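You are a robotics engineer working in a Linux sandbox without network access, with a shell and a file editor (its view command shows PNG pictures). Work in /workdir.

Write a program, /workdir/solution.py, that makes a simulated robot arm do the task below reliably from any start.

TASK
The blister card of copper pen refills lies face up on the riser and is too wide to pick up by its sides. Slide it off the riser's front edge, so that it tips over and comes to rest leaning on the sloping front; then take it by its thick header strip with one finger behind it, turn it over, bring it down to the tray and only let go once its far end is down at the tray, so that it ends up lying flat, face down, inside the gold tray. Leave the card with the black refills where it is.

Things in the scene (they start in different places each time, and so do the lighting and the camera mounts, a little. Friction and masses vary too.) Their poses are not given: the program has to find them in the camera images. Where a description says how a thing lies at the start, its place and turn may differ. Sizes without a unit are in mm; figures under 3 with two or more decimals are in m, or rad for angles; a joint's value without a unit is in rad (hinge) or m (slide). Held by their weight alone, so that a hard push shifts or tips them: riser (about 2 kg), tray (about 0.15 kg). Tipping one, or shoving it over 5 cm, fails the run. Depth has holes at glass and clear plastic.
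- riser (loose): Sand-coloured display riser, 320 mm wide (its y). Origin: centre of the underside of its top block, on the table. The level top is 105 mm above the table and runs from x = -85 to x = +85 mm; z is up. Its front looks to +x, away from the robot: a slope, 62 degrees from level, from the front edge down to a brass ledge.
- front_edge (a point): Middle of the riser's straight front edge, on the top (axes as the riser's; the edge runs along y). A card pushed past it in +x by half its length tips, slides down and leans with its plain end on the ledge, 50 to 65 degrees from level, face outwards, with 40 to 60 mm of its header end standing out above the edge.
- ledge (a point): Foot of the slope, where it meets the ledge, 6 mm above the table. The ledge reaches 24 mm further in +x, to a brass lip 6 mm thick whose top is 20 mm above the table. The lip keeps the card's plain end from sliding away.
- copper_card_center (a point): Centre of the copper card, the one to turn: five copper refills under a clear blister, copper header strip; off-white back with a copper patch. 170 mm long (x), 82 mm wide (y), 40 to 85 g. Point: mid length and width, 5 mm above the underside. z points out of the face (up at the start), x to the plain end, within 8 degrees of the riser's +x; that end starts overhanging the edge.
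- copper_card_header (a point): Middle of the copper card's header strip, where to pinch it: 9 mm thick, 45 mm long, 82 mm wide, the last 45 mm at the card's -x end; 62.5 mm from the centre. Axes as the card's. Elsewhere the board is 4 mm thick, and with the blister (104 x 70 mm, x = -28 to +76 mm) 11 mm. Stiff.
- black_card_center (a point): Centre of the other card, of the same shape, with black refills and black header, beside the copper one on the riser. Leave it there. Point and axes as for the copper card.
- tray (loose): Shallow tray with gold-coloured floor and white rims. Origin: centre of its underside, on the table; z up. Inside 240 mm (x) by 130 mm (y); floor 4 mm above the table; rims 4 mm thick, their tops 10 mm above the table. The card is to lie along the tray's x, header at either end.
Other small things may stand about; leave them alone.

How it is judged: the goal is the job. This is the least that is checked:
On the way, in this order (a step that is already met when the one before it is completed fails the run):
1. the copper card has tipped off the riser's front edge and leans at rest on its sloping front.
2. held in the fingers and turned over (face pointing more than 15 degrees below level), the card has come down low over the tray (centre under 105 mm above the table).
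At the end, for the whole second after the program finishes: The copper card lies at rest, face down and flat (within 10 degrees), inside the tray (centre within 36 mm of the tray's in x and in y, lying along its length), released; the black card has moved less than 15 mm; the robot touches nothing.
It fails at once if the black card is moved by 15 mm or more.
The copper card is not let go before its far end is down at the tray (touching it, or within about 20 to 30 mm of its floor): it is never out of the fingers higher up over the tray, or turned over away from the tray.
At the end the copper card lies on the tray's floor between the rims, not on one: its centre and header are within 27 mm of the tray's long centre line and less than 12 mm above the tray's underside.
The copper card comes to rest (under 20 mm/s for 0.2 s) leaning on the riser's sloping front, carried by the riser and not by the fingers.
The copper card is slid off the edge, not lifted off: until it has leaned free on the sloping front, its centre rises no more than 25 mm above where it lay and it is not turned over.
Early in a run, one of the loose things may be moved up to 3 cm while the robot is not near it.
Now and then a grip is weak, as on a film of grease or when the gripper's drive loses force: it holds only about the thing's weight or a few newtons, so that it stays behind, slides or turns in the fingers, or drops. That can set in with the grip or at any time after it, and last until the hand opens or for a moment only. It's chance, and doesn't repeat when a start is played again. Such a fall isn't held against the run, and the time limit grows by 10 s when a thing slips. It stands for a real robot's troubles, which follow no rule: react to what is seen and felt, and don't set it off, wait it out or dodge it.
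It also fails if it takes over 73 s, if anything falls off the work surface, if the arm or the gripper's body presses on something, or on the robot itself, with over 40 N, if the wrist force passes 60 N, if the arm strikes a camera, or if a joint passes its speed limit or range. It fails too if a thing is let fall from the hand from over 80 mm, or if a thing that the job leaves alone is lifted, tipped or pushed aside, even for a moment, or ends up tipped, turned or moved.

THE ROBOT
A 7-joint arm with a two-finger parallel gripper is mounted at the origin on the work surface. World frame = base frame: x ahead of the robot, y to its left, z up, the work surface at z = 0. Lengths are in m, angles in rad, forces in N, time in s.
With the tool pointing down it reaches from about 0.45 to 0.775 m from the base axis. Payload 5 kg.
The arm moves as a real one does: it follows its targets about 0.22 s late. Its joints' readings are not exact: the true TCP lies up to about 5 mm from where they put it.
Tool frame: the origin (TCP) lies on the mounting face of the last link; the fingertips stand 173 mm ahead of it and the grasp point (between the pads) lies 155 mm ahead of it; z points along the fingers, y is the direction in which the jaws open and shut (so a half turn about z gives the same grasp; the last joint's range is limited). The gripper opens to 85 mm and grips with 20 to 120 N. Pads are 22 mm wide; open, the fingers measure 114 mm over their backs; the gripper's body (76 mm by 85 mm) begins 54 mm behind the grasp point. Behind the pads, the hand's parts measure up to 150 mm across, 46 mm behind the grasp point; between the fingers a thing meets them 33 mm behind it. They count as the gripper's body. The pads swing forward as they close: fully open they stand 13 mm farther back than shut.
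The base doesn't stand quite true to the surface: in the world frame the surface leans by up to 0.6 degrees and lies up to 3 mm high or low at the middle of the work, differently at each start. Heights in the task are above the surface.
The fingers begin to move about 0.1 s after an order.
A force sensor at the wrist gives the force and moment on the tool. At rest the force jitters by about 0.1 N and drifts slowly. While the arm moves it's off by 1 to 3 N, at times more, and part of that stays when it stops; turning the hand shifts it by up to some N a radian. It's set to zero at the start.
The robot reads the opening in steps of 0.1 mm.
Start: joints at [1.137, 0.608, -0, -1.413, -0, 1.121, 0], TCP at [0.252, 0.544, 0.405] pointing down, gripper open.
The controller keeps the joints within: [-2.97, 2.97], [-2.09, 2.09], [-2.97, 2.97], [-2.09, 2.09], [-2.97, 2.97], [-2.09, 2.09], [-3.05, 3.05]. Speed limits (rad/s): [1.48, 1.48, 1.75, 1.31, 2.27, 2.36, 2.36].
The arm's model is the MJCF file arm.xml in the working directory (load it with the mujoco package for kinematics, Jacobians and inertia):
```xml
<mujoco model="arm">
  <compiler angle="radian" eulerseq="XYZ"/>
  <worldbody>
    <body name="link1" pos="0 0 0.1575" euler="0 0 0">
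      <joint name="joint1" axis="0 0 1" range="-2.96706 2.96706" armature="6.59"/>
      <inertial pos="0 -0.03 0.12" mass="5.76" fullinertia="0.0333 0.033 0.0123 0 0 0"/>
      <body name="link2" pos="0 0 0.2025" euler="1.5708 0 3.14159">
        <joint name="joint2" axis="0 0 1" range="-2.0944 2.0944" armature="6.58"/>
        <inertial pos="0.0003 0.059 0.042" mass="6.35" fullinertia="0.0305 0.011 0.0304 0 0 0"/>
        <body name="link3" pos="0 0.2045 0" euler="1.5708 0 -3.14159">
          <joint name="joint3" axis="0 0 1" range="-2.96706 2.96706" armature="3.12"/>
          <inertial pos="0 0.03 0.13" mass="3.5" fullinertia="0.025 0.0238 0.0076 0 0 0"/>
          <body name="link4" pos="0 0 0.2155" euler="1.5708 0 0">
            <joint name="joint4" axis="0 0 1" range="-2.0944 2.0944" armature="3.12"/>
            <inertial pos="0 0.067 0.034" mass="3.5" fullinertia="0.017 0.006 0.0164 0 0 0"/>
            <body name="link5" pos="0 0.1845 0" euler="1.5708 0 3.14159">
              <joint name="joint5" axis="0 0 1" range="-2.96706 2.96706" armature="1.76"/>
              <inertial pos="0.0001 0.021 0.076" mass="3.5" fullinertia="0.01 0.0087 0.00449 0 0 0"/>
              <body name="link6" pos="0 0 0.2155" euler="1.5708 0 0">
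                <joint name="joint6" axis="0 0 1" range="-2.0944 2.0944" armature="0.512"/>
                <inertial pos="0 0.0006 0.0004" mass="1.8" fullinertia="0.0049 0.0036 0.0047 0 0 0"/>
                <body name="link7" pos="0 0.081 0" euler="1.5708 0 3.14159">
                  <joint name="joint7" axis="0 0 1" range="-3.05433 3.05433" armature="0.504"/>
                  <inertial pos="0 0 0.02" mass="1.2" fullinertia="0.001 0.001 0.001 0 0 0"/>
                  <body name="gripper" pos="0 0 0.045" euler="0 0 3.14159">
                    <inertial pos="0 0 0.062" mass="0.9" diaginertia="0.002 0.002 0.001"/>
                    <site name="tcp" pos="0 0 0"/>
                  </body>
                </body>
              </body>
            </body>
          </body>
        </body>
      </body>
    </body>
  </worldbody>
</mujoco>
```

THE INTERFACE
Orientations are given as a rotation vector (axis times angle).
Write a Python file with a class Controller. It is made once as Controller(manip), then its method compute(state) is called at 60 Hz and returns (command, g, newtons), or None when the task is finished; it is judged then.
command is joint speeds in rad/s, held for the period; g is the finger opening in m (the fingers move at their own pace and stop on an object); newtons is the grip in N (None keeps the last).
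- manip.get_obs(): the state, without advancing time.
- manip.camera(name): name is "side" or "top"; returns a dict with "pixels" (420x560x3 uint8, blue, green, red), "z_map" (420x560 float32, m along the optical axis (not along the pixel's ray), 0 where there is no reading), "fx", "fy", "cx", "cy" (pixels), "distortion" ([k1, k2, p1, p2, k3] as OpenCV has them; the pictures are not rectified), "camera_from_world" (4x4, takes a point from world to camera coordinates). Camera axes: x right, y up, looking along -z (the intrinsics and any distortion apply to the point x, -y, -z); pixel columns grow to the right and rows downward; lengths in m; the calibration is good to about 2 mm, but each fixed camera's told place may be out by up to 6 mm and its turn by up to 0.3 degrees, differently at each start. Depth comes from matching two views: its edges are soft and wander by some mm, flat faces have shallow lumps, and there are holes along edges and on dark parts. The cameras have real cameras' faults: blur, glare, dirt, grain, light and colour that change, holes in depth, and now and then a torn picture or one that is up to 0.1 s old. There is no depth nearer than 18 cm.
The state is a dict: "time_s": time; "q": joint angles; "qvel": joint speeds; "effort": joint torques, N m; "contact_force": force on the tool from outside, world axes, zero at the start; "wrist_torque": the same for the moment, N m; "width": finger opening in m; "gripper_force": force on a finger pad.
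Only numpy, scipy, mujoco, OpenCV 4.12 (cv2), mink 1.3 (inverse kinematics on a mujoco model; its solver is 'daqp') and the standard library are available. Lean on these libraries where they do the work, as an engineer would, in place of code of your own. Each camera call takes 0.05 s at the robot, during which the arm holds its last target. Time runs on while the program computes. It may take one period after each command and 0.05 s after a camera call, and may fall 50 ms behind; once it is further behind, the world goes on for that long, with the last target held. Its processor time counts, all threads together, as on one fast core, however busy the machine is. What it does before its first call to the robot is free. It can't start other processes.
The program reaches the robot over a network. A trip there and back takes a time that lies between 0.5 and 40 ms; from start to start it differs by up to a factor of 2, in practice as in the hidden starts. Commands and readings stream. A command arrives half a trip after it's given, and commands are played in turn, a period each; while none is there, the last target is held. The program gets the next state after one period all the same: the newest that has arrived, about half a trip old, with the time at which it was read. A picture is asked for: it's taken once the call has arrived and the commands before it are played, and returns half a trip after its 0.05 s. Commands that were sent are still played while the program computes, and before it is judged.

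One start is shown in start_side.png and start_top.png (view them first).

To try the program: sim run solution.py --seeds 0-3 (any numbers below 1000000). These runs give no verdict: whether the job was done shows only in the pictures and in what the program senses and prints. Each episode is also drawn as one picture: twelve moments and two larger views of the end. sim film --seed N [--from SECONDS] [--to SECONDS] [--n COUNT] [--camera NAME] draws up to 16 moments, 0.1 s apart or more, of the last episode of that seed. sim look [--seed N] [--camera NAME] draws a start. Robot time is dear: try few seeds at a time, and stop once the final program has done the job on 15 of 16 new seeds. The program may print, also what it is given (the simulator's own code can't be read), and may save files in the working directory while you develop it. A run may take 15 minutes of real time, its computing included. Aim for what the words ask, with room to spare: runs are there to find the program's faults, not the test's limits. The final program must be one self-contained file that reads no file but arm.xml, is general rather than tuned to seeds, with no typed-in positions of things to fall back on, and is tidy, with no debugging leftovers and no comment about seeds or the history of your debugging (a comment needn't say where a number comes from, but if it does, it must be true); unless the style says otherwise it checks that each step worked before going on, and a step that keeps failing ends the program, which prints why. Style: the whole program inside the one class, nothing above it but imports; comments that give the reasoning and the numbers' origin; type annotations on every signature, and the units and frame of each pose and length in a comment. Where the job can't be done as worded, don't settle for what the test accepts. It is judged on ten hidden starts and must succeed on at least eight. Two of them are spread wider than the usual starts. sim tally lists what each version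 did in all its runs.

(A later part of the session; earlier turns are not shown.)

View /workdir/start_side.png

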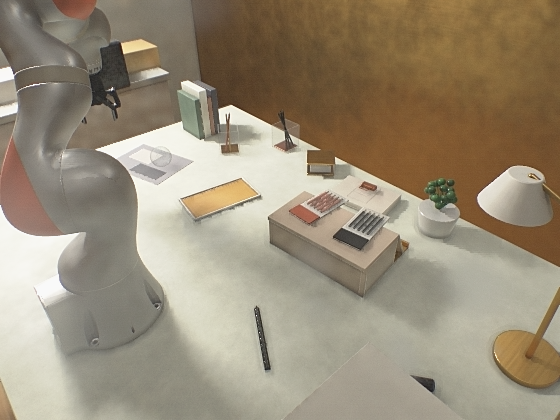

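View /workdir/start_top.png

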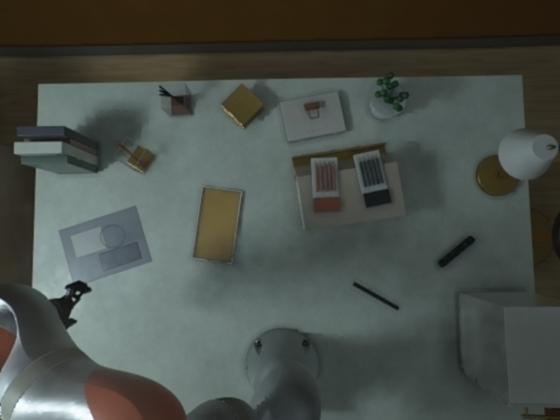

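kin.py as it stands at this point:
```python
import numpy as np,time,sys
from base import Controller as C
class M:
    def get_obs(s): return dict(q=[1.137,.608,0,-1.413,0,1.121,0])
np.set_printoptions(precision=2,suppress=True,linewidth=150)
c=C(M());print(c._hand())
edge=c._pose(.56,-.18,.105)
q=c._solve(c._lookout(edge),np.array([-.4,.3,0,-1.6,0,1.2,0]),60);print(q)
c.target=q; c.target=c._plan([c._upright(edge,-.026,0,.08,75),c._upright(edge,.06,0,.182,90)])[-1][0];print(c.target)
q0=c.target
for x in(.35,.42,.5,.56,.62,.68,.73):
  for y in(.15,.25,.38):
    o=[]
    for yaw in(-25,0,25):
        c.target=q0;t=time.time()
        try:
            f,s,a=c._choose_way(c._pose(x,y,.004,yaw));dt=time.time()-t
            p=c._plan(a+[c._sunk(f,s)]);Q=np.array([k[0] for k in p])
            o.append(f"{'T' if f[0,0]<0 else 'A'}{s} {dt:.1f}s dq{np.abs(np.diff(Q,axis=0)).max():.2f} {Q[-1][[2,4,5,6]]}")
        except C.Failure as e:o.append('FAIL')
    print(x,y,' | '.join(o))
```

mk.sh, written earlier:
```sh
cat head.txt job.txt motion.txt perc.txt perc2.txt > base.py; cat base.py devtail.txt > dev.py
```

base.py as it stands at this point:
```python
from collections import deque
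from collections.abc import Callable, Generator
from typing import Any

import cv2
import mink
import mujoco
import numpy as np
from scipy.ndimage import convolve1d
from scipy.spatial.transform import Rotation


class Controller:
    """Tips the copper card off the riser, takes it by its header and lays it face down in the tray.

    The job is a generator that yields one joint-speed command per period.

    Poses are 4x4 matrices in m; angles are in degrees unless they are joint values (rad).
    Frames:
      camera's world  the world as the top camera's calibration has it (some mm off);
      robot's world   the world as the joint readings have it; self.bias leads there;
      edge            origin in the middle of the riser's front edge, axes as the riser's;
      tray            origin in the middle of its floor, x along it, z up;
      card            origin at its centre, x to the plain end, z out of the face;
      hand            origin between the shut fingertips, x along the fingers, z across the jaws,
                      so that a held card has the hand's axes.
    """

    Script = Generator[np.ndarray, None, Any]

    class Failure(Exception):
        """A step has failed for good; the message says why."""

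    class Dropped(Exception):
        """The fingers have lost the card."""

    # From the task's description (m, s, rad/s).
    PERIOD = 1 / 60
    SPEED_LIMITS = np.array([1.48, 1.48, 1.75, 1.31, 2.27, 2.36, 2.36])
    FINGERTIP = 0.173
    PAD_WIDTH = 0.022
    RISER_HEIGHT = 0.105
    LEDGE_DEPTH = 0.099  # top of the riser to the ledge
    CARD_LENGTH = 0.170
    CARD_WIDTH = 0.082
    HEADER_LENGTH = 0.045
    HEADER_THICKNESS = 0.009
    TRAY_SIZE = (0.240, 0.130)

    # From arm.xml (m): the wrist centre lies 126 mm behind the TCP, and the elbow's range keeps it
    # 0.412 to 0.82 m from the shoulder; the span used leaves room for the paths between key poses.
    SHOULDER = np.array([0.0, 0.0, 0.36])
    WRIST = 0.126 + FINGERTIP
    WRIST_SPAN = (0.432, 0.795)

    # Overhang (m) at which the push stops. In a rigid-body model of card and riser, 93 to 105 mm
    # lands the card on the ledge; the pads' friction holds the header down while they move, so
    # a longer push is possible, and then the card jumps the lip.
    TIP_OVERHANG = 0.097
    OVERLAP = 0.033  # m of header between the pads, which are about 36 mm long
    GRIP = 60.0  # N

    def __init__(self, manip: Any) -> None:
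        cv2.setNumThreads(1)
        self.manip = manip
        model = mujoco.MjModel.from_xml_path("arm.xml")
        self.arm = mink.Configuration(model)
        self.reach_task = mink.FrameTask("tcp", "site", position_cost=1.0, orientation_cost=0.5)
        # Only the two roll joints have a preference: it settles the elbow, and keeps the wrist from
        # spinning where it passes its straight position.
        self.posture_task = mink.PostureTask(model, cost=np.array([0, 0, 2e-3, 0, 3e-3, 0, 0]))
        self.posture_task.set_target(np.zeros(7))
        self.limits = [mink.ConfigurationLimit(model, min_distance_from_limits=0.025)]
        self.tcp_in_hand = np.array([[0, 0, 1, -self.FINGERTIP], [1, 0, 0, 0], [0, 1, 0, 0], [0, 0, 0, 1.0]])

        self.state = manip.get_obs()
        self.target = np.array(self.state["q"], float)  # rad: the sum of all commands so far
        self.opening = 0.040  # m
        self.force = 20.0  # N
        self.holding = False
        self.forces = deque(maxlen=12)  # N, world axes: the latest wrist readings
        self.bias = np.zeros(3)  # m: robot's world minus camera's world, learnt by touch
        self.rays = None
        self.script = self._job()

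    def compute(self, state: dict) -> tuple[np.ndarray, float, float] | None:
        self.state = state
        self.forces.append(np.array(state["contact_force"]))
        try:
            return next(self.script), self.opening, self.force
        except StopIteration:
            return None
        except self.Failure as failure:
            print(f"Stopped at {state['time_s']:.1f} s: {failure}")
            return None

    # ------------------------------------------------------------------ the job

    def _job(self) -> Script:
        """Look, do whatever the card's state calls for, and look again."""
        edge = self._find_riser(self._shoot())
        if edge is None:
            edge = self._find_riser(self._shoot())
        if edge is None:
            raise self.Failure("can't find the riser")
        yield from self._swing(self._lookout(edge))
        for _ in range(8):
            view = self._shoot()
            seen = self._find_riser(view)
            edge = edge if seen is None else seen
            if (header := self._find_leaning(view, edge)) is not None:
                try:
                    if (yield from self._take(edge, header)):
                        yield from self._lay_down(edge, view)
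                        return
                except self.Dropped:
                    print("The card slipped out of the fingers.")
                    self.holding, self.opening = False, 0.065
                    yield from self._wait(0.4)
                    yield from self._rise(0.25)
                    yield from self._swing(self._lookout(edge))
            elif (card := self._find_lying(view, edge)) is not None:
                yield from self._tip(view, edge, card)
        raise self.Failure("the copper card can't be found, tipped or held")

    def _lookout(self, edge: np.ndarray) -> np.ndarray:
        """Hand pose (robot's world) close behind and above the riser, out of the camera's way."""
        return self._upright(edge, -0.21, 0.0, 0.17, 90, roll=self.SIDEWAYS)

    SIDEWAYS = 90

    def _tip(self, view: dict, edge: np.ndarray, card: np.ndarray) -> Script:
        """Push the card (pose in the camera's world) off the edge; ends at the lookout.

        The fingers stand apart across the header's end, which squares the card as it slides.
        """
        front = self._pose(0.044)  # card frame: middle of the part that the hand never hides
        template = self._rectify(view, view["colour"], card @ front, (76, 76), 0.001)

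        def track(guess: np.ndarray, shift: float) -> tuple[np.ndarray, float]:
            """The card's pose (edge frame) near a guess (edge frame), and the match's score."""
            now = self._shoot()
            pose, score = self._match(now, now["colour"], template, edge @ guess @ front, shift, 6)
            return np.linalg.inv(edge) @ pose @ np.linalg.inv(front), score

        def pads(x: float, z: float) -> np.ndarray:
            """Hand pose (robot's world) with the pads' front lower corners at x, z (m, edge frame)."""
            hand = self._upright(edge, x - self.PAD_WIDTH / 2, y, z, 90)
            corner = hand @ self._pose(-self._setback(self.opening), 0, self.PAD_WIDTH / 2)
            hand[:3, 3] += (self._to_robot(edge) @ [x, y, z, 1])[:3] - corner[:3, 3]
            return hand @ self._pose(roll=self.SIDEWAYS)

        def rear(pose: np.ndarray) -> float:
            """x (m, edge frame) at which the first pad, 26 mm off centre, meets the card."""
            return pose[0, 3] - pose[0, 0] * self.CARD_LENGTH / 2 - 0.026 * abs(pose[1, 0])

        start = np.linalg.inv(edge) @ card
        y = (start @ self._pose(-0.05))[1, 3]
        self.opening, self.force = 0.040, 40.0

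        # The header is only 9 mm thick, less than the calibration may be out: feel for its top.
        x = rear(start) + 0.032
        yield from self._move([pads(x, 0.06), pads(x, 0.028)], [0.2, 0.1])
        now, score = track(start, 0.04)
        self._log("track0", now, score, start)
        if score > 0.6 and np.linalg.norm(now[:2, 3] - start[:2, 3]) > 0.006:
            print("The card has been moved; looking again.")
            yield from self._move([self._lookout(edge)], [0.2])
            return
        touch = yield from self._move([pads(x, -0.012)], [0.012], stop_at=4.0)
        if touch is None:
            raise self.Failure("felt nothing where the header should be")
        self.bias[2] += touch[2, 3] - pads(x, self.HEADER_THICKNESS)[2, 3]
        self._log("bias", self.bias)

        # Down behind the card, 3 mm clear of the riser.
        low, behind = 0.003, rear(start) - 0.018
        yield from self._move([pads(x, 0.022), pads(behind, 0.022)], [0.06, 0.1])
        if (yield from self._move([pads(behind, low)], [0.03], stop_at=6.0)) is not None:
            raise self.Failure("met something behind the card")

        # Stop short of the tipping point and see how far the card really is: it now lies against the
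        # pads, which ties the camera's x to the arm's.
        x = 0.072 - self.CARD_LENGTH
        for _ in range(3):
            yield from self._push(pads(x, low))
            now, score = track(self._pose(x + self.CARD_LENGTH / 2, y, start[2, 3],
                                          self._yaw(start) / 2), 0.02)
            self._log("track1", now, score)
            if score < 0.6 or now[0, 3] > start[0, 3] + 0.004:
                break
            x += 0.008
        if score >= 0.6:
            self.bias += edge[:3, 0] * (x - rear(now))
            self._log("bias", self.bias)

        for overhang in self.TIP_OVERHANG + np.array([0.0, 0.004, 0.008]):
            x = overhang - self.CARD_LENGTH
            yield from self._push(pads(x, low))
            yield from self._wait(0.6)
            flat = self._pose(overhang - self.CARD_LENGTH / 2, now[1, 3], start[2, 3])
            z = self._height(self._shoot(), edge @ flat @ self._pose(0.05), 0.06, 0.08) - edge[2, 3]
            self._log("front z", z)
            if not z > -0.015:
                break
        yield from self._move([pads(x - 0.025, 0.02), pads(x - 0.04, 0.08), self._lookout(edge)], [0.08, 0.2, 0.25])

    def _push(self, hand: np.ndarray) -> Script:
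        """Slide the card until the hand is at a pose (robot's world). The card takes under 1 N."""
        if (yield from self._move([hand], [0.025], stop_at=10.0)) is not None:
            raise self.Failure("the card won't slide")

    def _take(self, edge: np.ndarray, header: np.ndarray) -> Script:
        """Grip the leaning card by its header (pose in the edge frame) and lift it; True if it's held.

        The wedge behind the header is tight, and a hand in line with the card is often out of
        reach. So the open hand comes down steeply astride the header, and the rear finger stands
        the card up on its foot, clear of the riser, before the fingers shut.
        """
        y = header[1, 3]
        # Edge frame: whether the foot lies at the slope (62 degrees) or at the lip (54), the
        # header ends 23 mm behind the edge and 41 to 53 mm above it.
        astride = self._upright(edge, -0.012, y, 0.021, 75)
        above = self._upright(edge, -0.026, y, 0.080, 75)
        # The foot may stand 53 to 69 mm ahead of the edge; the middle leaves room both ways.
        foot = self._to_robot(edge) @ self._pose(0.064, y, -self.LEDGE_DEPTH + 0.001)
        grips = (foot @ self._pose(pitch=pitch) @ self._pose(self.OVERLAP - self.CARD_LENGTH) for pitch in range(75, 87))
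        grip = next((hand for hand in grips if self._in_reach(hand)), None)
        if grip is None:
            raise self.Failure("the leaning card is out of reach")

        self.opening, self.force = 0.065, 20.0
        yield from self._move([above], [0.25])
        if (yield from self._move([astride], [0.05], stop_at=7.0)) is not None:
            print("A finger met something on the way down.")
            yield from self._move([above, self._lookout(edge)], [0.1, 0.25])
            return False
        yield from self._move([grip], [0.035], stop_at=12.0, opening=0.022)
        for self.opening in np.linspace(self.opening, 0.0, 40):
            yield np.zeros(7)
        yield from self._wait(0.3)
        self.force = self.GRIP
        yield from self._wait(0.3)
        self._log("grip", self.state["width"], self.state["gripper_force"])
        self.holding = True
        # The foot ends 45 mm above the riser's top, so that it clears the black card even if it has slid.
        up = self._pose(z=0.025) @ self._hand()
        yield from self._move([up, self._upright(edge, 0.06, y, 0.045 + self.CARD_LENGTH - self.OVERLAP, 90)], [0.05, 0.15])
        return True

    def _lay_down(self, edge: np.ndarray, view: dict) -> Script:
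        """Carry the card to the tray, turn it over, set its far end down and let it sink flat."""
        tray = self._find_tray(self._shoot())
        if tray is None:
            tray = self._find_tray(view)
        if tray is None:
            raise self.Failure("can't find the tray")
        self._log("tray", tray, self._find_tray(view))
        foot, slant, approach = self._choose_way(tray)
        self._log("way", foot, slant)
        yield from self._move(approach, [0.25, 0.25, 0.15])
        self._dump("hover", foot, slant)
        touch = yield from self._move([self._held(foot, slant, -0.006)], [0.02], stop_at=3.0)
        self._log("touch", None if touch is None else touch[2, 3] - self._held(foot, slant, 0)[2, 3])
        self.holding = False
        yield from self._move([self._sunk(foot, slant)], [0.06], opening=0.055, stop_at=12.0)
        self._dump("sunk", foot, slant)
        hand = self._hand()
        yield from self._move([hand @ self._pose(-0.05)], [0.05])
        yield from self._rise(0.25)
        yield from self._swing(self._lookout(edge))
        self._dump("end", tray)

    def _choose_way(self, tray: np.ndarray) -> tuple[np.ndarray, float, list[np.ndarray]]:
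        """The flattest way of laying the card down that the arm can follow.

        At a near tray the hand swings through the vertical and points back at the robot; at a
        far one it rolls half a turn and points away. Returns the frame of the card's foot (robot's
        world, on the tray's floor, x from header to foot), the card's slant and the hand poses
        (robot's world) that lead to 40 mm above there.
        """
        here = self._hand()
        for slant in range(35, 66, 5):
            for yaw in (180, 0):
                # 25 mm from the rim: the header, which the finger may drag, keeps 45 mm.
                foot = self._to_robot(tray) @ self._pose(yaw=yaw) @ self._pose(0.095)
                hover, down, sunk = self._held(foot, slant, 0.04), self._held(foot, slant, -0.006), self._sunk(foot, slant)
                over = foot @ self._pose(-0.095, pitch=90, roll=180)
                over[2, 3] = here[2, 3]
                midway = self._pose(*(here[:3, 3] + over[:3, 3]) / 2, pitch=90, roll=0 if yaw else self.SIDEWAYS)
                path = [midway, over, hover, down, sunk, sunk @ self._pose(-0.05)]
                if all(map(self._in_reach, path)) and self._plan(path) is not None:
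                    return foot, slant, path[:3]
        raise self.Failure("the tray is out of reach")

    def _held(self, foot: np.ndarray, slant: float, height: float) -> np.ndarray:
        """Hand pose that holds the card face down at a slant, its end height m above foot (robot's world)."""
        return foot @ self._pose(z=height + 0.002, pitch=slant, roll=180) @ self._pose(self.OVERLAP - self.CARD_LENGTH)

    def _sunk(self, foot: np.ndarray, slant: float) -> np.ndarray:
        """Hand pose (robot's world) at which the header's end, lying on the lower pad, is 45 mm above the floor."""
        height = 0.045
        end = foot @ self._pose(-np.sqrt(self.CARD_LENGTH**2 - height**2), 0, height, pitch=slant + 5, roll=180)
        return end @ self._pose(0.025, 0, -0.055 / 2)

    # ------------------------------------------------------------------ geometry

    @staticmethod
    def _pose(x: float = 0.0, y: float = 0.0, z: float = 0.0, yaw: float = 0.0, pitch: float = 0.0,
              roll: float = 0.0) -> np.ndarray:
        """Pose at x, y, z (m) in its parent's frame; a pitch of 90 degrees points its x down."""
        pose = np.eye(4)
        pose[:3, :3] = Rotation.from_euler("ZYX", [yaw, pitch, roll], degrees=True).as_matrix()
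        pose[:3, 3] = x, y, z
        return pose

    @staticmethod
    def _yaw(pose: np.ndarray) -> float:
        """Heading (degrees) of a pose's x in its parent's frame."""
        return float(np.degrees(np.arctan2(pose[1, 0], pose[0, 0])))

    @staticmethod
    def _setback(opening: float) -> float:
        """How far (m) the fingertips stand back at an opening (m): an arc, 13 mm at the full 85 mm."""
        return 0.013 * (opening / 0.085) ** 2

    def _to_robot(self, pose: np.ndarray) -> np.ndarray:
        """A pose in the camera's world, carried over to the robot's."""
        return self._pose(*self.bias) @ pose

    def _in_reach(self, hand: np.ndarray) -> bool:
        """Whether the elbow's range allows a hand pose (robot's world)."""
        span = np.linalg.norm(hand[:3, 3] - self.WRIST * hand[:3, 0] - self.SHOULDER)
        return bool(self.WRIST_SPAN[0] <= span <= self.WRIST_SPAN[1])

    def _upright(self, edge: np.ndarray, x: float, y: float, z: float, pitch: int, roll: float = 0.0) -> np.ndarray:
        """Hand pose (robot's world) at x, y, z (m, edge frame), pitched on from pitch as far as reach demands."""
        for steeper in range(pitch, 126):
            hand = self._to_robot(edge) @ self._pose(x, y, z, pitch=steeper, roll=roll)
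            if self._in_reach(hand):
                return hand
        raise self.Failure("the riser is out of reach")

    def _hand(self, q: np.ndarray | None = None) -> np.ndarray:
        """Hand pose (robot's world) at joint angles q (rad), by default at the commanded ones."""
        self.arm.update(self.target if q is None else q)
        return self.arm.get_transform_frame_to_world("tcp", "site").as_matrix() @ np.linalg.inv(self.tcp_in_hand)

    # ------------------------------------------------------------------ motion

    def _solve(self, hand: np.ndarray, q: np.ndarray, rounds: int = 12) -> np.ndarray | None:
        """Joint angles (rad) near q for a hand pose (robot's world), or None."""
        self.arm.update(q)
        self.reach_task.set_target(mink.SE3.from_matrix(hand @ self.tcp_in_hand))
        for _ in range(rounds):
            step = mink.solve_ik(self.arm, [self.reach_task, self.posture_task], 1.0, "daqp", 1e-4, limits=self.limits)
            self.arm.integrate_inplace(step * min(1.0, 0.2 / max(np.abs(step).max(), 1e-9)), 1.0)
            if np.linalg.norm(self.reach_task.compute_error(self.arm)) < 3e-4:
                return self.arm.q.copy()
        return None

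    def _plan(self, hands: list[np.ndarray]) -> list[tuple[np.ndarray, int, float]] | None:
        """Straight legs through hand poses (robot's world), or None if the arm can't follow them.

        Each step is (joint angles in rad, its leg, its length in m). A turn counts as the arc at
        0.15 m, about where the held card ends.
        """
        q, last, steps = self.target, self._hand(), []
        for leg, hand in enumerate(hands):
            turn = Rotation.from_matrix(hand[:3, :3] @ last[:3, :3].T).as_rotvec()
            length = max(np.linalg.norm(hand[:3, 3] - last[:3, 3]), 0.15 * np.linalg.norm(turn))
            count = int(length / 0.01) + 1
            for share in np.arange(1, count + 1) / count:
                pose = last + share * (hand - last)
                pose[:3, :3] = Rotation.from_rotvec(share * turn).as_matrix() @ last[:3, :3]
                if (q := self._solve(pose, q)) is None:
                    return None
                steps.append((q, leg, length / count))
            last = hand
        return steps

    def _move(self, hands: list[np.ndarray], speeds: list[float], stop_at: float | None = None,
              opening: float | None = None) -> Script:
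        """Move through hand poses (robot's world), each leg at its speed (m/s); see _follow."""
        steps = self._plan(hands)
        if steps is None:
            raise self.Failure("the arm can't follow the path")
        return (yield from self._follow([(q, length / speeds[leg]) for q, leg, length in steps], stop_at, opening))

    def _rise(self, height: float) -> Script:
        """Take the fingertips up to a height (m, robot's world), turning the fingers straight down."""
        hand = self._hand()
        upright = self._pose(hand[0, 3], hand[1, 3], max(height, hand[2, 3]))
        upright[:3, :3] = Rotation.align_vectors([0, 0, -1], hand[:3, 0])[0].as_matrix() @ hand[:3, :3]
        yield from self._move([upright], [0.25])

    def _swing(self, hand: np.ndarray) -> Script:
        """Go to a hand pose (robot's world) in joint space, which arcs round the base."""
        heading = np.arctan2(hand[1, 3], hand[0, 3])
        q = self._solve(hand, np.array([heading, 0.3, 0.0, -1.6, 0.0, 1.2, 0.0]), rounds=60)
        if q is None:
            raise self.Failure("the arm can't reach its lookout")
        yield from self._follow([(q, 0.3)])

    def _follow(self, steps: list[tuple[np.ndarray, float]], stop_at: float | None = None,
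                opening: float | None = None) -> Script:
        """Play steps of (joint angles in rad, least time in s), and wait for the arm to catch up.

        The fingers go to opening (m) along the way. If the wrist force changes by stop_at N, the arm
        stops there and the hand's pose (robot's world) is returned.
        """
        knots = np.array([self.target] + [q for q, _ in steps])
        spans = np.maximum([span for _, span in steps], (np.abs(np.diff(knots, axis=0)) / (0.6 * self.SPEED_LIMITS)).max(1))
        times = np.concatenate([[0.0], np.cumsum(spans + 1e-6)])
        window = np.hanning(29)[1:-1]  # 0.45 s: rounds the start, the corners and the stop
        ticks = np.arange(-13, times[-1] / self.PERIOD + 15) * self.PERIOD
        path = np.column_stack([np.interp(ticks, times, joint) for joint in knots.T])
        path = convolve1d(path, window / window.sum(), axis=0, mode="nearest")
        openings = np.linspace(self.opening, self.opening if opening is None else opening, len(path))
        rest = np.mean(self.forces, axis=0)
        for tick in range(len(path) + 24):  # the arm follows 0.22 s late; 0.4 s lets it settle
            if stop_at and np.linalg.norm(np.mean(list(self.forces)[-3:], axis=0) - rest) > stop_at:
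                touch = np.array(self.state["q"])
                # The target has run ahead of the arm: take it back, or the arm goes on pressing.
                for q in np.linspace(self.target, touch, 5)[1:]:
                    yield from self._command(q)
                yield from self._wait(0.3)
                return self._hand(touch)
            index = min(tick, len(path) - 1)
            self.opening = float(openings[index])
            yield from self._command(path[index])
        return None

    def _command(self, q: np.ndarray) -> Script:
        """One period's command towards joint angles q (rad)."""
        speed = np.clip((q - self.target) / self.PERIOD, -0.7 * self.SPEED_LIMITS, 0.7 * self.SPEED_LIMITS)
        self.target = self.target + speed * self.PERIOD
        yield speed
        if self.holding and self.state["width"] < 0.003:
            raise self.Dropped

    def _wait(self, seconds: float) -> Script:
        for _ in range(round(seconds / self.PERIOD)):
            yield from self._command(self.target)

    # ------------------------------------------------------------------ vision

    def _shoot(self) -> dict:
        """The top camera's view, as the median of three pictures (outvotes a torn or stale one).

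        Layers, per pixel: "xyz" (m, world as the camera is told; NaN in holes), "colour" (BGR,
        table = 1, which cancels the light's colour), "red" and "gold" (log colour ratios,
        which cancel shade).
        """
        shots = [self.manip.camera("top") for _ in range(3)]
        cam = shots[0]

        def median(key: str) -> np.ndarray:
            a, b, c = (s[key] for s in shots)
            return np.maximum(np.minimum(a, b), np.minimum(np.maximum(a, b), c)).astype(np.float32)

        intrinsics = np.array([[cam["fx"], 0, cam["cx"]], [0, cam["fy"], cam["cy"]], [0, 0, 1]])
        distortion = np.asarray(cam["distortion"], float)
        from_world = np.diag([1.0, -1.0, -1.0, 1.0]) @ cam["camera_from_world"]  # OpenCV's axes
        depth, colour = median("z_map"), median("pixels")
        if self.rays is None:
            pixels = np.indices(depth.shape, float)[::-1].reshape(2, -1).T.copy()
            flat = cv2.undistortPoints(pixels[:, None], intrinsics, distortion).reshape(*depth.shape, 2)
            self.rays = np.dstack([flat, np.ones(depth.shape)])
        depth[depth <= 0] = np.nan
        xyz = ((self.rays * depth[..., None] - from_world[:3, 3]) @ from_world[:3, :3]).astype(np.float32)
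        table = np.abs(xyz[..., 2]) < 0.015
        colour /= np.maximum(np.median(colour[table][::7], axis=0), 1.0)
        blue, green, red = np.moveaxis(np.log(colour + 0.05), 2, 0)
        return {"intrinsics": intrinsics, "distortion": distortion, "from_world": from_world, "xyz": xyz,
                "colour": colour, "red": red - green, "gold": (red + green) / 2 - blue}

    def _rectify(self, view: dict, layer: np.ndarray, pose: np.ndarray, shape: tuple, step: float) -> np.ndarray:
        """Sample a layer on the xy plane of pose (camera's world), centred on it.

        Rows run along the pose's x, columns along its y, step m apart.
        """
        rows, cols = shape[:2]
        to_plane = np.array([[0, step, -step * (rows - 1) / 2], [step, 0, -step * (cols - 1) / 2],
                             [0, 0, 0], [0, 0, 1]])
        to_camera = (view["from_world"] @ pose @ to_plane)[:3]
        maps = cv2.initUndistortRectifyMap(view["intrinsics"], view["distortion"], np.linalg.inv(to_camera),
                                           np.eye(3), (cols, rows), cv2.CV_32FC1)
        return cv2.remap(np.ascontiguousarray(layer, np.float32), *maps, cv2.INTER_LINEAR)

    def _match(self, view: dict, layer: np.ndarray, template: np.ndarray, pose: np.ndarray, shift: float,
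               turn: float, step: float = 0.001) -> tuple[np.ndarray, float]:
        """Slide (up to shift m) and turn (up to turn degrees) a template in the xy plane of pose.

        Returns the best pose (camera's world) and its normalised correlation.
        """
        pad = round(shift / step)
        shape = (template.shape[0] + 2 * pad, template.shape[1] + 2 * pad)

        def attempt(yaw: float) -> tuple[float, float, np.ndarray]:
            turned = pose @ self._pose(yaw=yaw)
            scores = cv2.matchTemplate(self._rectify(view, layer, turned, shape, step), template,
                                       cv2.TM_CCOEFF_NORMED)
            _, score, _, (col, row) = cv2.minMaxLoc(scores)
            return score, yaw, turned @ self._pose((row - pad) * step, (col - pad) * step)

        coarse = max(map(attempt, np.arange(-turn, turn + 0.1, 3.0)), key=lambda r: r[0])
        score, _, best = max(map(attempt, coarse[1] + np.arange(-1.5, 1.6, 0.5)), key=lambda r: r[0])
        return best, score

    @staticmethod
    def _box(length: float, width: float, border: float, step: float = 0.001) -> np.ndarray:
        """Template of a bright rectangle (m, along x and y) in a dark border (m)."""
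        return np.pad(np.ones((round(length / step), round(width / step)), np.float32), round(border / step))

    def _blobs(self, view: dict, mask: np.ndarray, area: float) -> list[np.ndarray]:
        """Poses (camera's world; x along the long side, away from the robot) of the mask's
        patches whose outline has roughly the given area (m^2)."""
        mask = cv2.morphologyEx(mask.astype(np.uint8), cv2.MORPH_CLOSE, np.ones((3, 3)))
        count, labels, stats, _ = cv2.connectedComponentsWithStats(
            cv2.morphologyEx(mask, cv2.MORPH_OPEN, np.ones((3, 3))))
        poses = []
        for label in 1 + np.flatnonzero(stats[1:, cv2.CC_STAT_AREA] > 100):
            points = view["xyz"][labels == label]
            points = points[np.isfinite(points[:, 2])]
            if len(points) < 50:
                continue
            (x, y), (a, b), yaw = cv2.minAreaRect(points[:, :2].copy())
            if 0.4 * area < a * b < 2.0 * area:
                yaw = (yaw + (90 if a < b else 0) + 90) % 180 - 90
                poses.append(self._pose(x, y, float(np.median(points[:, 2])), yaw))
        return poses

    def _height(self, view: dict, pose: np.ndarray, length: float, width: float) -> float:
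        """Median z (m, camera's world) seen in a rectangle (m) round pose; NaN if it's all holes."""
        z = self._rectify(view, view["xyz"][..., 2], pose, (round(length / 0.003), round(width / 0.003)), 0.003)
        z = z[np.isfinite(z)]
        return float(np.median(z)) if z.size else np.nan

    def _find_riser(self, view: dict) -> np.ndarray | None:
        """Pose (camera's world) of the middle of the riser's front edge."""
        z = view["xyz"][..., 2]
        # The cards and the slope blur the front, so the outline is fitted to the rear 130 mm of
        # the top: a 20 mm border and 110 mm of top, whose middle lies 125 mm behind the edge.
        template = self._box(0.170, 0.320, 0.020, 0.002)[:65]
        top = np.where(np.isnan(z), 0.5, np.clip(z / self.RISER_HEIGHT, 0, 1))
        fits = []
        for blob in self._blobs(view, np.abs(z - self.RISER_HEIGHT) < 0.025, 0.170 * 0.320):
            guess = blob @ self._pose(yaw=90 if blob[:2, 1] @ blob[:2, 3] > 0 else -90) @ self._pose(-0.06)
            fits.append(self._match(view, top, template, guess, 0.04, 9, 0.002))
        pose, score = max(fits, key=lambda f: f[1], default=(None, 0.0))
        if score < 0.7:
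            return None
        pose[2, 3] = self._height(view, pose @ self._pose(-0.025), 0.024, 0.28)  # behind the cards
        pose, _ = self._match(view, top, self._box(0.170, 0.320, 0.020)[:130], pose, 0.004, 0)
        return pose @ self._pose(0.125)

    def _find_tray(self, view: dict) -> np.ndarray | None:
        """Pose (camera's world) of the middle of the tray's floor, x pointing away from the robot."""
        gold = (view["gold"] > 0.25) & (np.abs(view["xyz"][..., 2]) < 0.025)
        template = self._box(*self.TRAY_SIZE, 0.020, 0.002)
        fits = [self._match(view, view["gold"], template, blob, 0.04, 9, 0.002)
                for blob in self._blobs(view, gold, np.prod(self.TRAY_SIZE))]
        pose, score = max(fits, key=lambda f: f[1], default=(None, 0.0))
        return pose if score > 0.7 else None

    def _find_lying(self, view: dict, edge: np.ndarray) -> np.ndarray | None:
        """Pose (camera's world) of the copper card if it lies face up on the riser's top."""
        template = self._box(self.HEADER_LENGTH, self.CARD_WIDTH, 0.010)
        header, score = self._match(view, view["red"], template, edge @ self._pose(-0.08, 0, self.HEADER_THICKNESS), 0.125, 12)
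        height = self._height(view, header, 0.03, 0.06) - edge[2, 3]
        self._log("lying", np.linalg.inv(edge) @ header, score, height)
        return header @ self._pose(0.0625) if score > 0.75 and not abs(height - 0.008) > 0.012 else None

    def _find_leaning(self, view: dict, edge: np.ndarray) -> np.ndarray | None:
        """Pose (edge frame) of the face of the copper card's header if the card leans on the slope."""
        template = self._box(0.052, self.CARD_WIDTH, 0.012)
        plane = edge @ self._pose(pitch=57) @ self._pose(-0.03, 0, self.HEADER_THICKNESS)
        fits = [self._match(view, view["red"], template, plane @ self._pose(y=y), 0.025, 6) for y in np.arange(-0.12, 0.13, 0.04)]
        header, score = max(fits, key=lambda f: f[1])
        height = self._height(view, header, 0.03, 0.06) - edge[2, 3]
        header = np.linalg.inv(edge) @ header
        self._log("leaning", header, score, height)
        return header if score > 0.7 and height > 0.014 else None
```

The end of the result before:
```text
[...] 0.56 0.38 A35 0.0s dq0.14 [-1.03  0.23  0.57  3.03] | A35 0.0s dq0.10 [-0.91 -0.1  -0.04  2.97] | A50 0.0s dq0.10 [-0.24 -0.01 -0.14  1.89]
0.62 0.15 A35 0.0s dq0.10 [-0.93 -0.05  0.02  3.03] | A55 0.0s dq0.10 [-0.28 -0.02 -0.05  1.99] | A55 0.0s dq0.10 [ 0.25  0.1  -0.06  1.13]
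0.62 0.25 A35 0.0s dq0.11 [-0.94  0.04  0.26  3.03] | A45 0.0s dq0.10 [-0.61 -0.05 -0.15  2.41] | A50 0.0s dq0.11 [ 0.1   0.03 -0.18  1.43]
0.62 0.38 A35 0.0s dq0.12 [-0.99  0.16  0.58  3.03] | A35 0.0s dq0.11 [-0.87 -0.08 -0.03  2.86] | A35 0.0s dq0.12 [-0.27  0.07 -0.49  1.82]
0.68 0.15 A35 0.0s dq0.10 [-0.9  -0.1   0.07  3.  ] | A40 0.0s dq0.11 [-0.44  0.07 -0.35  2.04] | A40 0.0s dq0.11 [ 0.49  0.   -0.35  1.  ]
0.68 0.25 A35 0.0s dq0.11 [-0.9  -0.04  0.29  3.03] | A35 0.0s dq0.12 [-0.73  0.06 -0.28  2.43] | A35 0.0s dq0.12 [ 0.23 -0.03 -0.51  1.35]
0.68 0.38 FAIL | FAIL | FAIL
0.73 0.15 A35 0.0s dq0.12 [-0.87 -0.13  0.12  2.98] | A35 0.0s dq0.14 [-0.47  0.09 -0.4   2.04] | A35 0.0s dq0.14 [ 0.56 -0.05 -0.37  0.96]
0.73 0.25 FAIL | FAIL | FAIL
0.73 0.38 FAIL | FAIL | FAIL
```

```bash
cd /workdir; python - <<'E'
import re
h=open('head.txt').read();j=open('job.txt').read()
h=h.replace("[1, 0, 0, 0], [0, 1, 0, 0], [0, 0, 0, 1.0]","[-1, 0, 0, 0], [0, -1, 0, 0], [0, 0, 0, 1.0]")
j=j.replace("    SIDEWAYS = 90\n\n","")
h=h.replace("    GRIP = 60.0  # N\n","    GRIP = 60.0  # N\n    SIDEWAYS = -90  # roll that puts the jaws across the card, and the last joint in mid range\n")
j=j.replace("over = foot @ self._pose(-0.095, pitch=90, roll=180)","over = foot @ self._pose(-0.095, pitch=90 if yaw else 70, roll=180)")
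j=j.replace("""        end = foot @ self._pose(-np.sqrt(self.CARD_LENGTH**2 - height**2), 0, height, pitch=slant + 5, roll=180)
        return end @ self._pose(0.025, 0, -0.055 / 2)
""","""        end = foot @ self._pose(-np.sqrt(self.CARD_LENGTH**2 - height**2), 0, height)
        hands = [end @ self._pose(pitch=slant + extra, roll=180) @ self._pose(0.025, 0, -0.055 / 2) for extra in (0, 5, 10, 15)]
        return next((hand for hand in hands if self._in_reach(hand) and self._in_reach(hand @ self._pose(-0.05))), hands[0])
""")
open('head.txt','w').write(h);open('job.txt','w').write(j)
E
sh mk.sh; python kin.py
```

```text
[[-0.   -0.42 -0.91  0.25]
 [-0.   -0.91  0.42  0.54]
 [-1.    0.    0.    0.23]
 [ 0.    0.    0.    1.  ]]
[-0.49  0.12  0.02 -1.99 -0.    1.04 -0.47]
[-0.27  0.67 -0.03 -1.17  0.02  1.31  1.28]
0.35 0.15 T35 0.0s dq0.06 [0.19 0.26 1.48 1.96] | T35 0.0s dq0.06 [0.12 0.11 1.65 1.79] | T35 0.0s dq0.06 [ 0.04 -0.04  1.71  1.58]
0.35 0.25 T35 0.0s dq0.06 [0.27 0.32 1.44 2.1 ] | T35 0.0s dq0.06 [0.19 0.18 1.68 1.94] | T35 0.0s dq0.06 [0.11 0.02 1.82 1.71]
0.35 0.38 T35 0.0s dq0.06 [0.38 0.35 1.41 2.29] | T35 0.0s dq0.06 [0.28 0.23 1.77 2.13] | T35 0.0s dq0.08 [0.14 0.08 1.78 1.86]
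0.42 0.15 T35 0.0s dq0.06 [0.21 0.24 1.64 2.01] | T35 0.0s dq0.06 [0.11 0.1  1.83 1.79] | T35 0.0s dq0.06 [ 0.01 -0.06  1.88  1.53]
0.42 0.25 T35 0.0s dq0.06 [0.28 0.28 1.6  2.15] | T35 0.0s dq0.06 [0.18 0.16 1.88 1.94] | T35 0.0s dq0.08 [ 0.07 -0.    1.89  1.66]
0.42 0.38 T35 0.0s dq0.06 [0.38 0.31 1.59 2.34] | T35 0.0s dq0.09 [0.23 0.13 1.64 2.12] | T45 0.0s dq0.08 [0.1  0.04 1.7  1.8 ]
0.5 0.15 T35 0.0s dq0.06 [0.22 0.2  1.75 2.07] | T40 0.0s dq0.07 [0.09 0.06 1.7  1.78] | T40 0.0s dq0.07 [-0.02 -0.05  1.72  1.48]
0.5 0.25 T35 0.0s dq0.06 [0.29 0.23 1.73 2.21] | T40 0.0s dq0.09 [0.14 0.08 1.62 1.92] | T45 0.0s dq0.08 [ 0.03 -0.02  1.71  1.6 ]
0.5 0.38 T35 0.0s dq0.08 [0.34 0.19 1.55 2.39] | A35 0.0s dq0.11 [-1.01 -0.26 -0.04  0.22] | A50 0.0s dq0.07 [-0.19 -0.1   0.06 -1.15]
0.56 0.15 T40 0.0s dq0.08 [0.2  0.15 1.71 2.09] | T45 0.0s dq0.09 [0.07 0.04 1.61 1.77] | T45 0.0s dq0.10 [-0.03 -0.04  1.62  1.44]
0.56 0.25 A35 0.0s dq0.08 [-0.89 -0.47  0.28  0.49] | T50 0.0s dq0.08 [0.1  0.05 1.53 1.91] | T55 0.0s dq0.06 [ 0.02 -0.02  1.6   1.57]
0.56 0.38 A35 0.0s dq0.05 [-0.76 -0.43  0.61  0.42] | A35 0.0s dq0.10 [-1.   -0.15 -0.07  0.01] | A40 0.0s dq0.08 [-0.27 -0.11 -0.14 -1.14]
0.62 0.15 A35 0.0s dq0.10 [-1.   -0.23  0.01  0.18] | A45 0.0s dq0.08 [-0.29 -0.1  -0.05 -1.06] | A50 0.0s dq0.07 [ 0.24  0.03 -0.06 -1.94]
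0.62 0.25 A35 0.0s dq0.07 [-0.91 -0.37  0.27  0.32] | A35 0.0s dq0.11 [-0.62 -0.13 -0.15 -0.64] | A45 0.0s dq0.07 [ 0.07 -0.03 -0.18 -1.64]
0.62 0.38 A35 0.0s dq0.05 [-0.79 -0.38  0.61  0.31] | A35 0.0s dq0.09 [-0.97 -0.09 -0.07 -0.13] | A35 0.0s dq0.08 [-0.31  0.04 -0.49 -1.26]
0.68 0.15 A35 0.0s dq0.08 [-0.98 -0.16  0.05  0.04] | A35 0.0s dq0.08 [-0.49 -0.01 -0.35 -1.  ] | A35 0.0s dq0.08 [ 0.45 -0.06 -0.35 -2.05]
0.68 0.25 A35 0.0s dq0.07 [-0.91 -0.31  0.29  0.2 ] | A35 0.0s dq0.08 [-0.83  0.11 -0.36 -0.62] | A35 0.0s dq0.08 [ 0.18 -0.07 -0.51 -1.72]
0.68 0.38 A35 0.0s dq0.06 [-0.79 -0.35  0.62  0.22] | A35 0.0s dq0.08 [-0.94 -0.06 -0.05 -0.25] | A35 0.0s dq0.08 [-0.22  0.05 -0.55 -1.37]
0.73 0.15 A35 0.0s dq0.07 [-0.96 -0.15  0.09 -0.03] | A35 0.0s dq0.08 [-0.55  0.13 -0.52 -1.05] | A35 0.0s dq0.08 [ 0.57 -0.18 -0.49 -2.1 ]
0.73 0.25 A35 0.0s dq0.06 [-0.89 -0.28  0.33  0.12] | A35 0.0s dq0.08 [-0.79  0.1  -0.31 -0.69] | A35 0.0s dq0.08 [ 0.26 -0.11 -0.55 -1.78]
0.73 0.38 A35 0.0s dq0.08 [-0.77 -0.33  0.66  0.15] | A35 0.0s dq0.08 [-0.9  -0.06 -0.02 -0.32] | A35 0.0s dq0.09 [-0.14  0.02 -0.46 -1.44]
```

```bash
cd /workdir; sim run dev.py --seeds 0,5 2>&1 || sim run dev.py --seeds 0-1
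```

```text
seed 0: ran (22.84 s, 1.02 s of it while the program computed)
  peaks (forces smoothed over 0.04 s; joint_speed as a share of its limit): {'wrist_N': 44.95, 'joint_speed': 0.6}
  printed:
    tag 0b565e
    2.8 leaning [-23.3, -69.4, 52.4, 13.6] 0.4368 0.0096
    2.8 lying [-129.4, -68.2, 9.0, -6.0] 0.889 0.0076
    5.2 track0 [-66.2, -74.6, 9.0, -5.0] 0.9082 [-67.2, -74.7, 9.0, -6.0]
    7.8 bias [0.0, 0.0, -0.0012]
    14.8 track1 [-11.0, -65.5, 9.0, -0.5] 0.972
    14.8 bias [-0.0018, -0.0, -0.0012]
    17.3 front z -0.106
    19.6 leaning [-10.6, 133.5, 32.8, -13.6] 0.4011 0.0002
    19.6 lying [-140.5, 118.7, 9.0, -11.0] 0.6594 0.0007
    19.6 leaning [-11.1, 133.7, 33.6, -13.6] 0.3986 0.0001
    19.6 lying [-139.7, 119.5, 9.0, -13.0] 0.6491 0.0007
    19.6 leaning [-10.6, 133.5, 32.8, -13.6] 0.4039 -0.0007
    19.6 lying [-139.8, 118.0, 9.0, -12.0] 0.6545 0.0008
    19.6 leaning [-10.6, 133.5, 32.8, -13.6] 0.4048 0.0002
    19.6 lying [-139.9, 118.5, 9.0, -13.0] 0.6568 0.0007
    19.6 leaning [-11.1, 133.7, 33.6, -13.6] 0.4012 -0.001
    19.6 lying [-140.6, 115.6, 9.0, -13.0] 0.6465 0.0006
    19.6 leaning [-11.6, 133.8, 34.5, -13.6] 0.3929 0.0002
    19.6 lying [-139.8, 118.0, 9.0, -12.0] 0.6502 0.0007
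    19.6 leaning [-10.6, 133.5, 32.8, -13.6] 0.3966 -0.0008
    19.6 lying [-139.5, 119.7, 9.0, -12.5] 0.6564 0.0009
    Stopped at 19.6 s: the copper card can't be found, tipped or held
seed 5: ran (45.76 s, 0.33 s of it while the program computed)
  peaks (forces smoothed over 0.04 s; joint_speed as a share of its limit): {'wrist_N': 45.64, 'joint_speed': 0.6}
  printed:
    tag 75a796
    3.2 leaning [-10.5, 63.8, 32.7, 13.6] 0.466 0.011
    3.2 lying [-112.0, 74.2, 9.0, -8.0] 0.8866 0.0096
    5.5 track0 [-47.1, 65.0, 9.0, -6.5] 0.9203 [-50.1, 65.5, 9.0, -8.0]
    7.4 bias [0.0, 0.0, 0.0076]
    13.7 track1 [-15.0, 73.4, 9.0, -2.5] 0.9778
    13.7 bias [0.003, -0.0001, 0.0076]
    16.4 front z -0.103
    18.8 leaning [-10.3, 87.1, 32.4, -3.7] 0.863 0.027
    26.5 grip 0.009 1.2396
    28.8 tray [651.4, 258.3, 0.4, -4.5] [650.7, 258.0, 0.2, -4.5]
    28.8 way [749.1, 250.8, 8.0, -4.5] 35
    36.0 touch 0.0023
seed 0 drawn, picture: /workdir/pics/film_10_0.png
seed 5 drawn, picture: /workdir/pics/film_10_5.png
2 run
```

View /workdir/pics/film_10_0.png

View /workdir/pics/film_10_5.png

```bash
cd /workdir; python -c "import matplotlib" ; sim film --seed 0 --from 15.3 --to 16.9 --n 16 --camera side
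```

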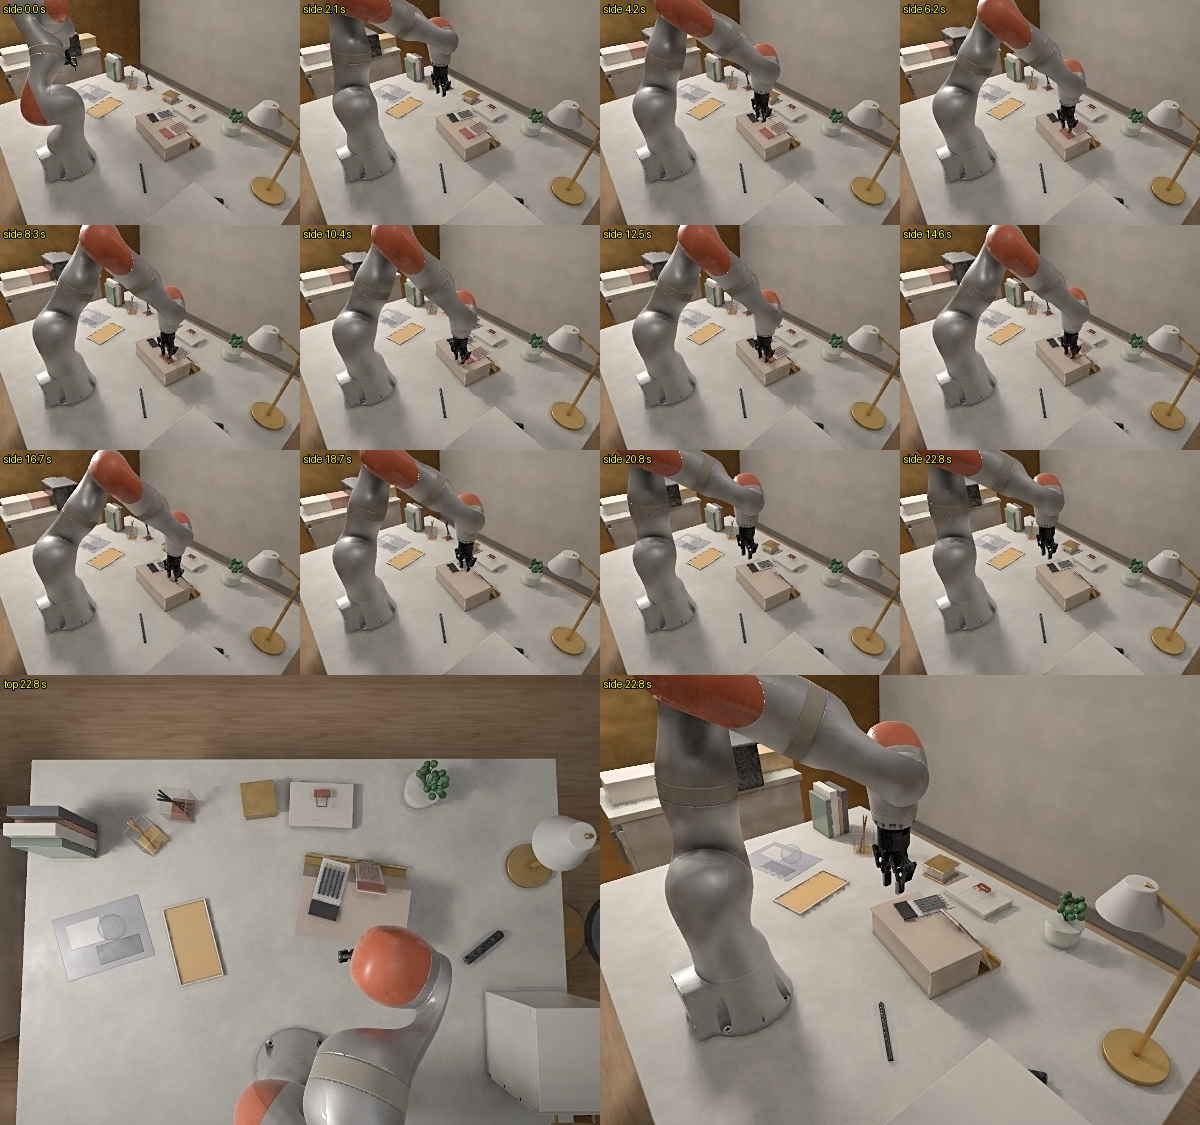

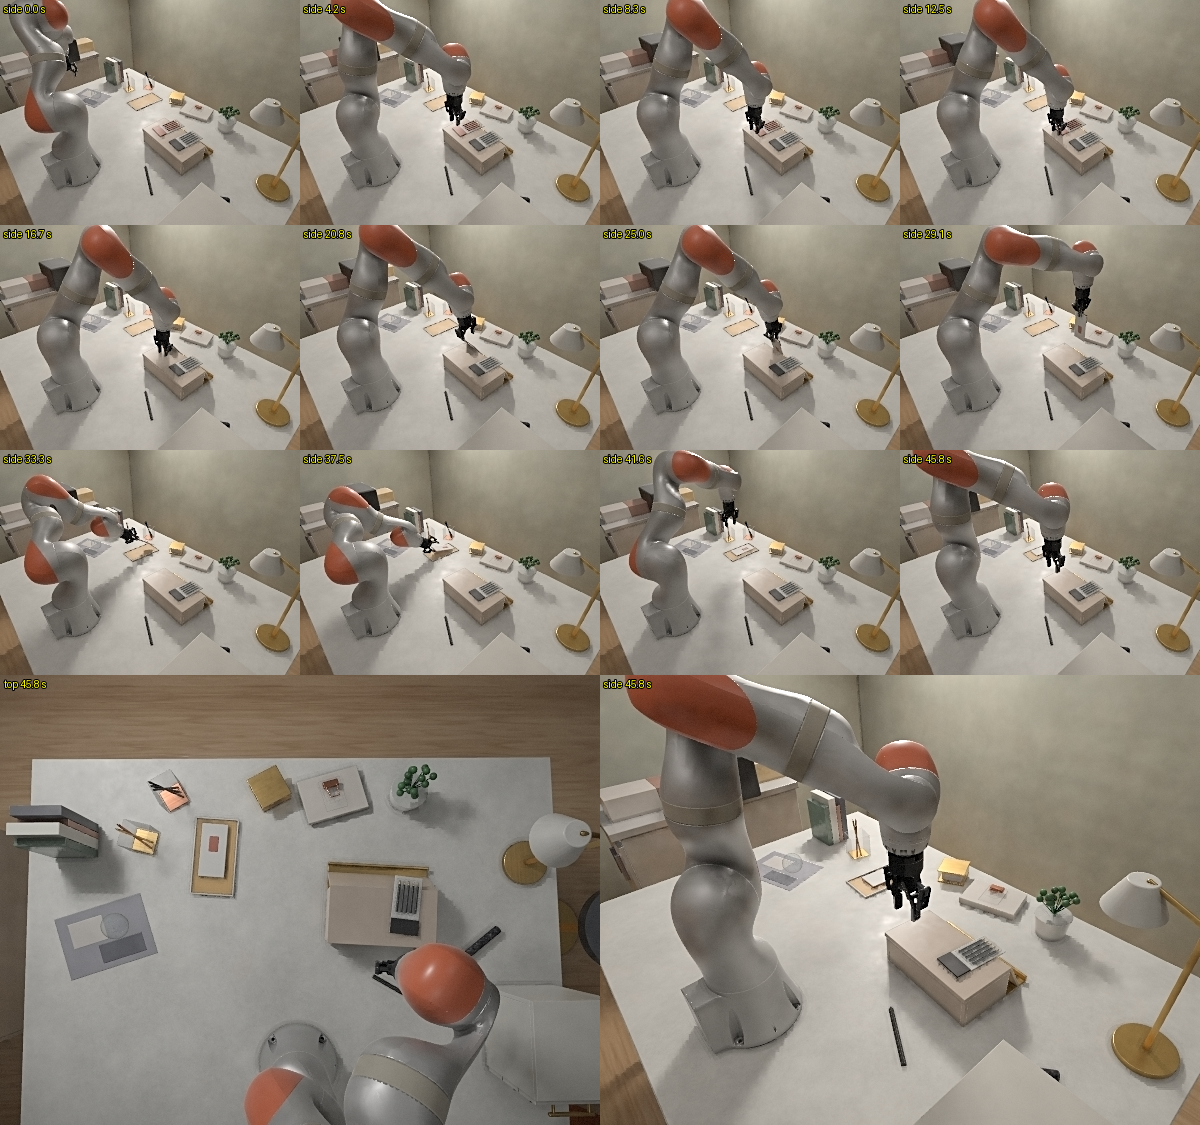

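```text
picture: /workdir/pics/part_0_0.png
Traceback (most recent call last):
  File "<string>", line 1, in <module>
    import matplotlib
ModuleNotFoundError: No module named 'matplotlib'
```

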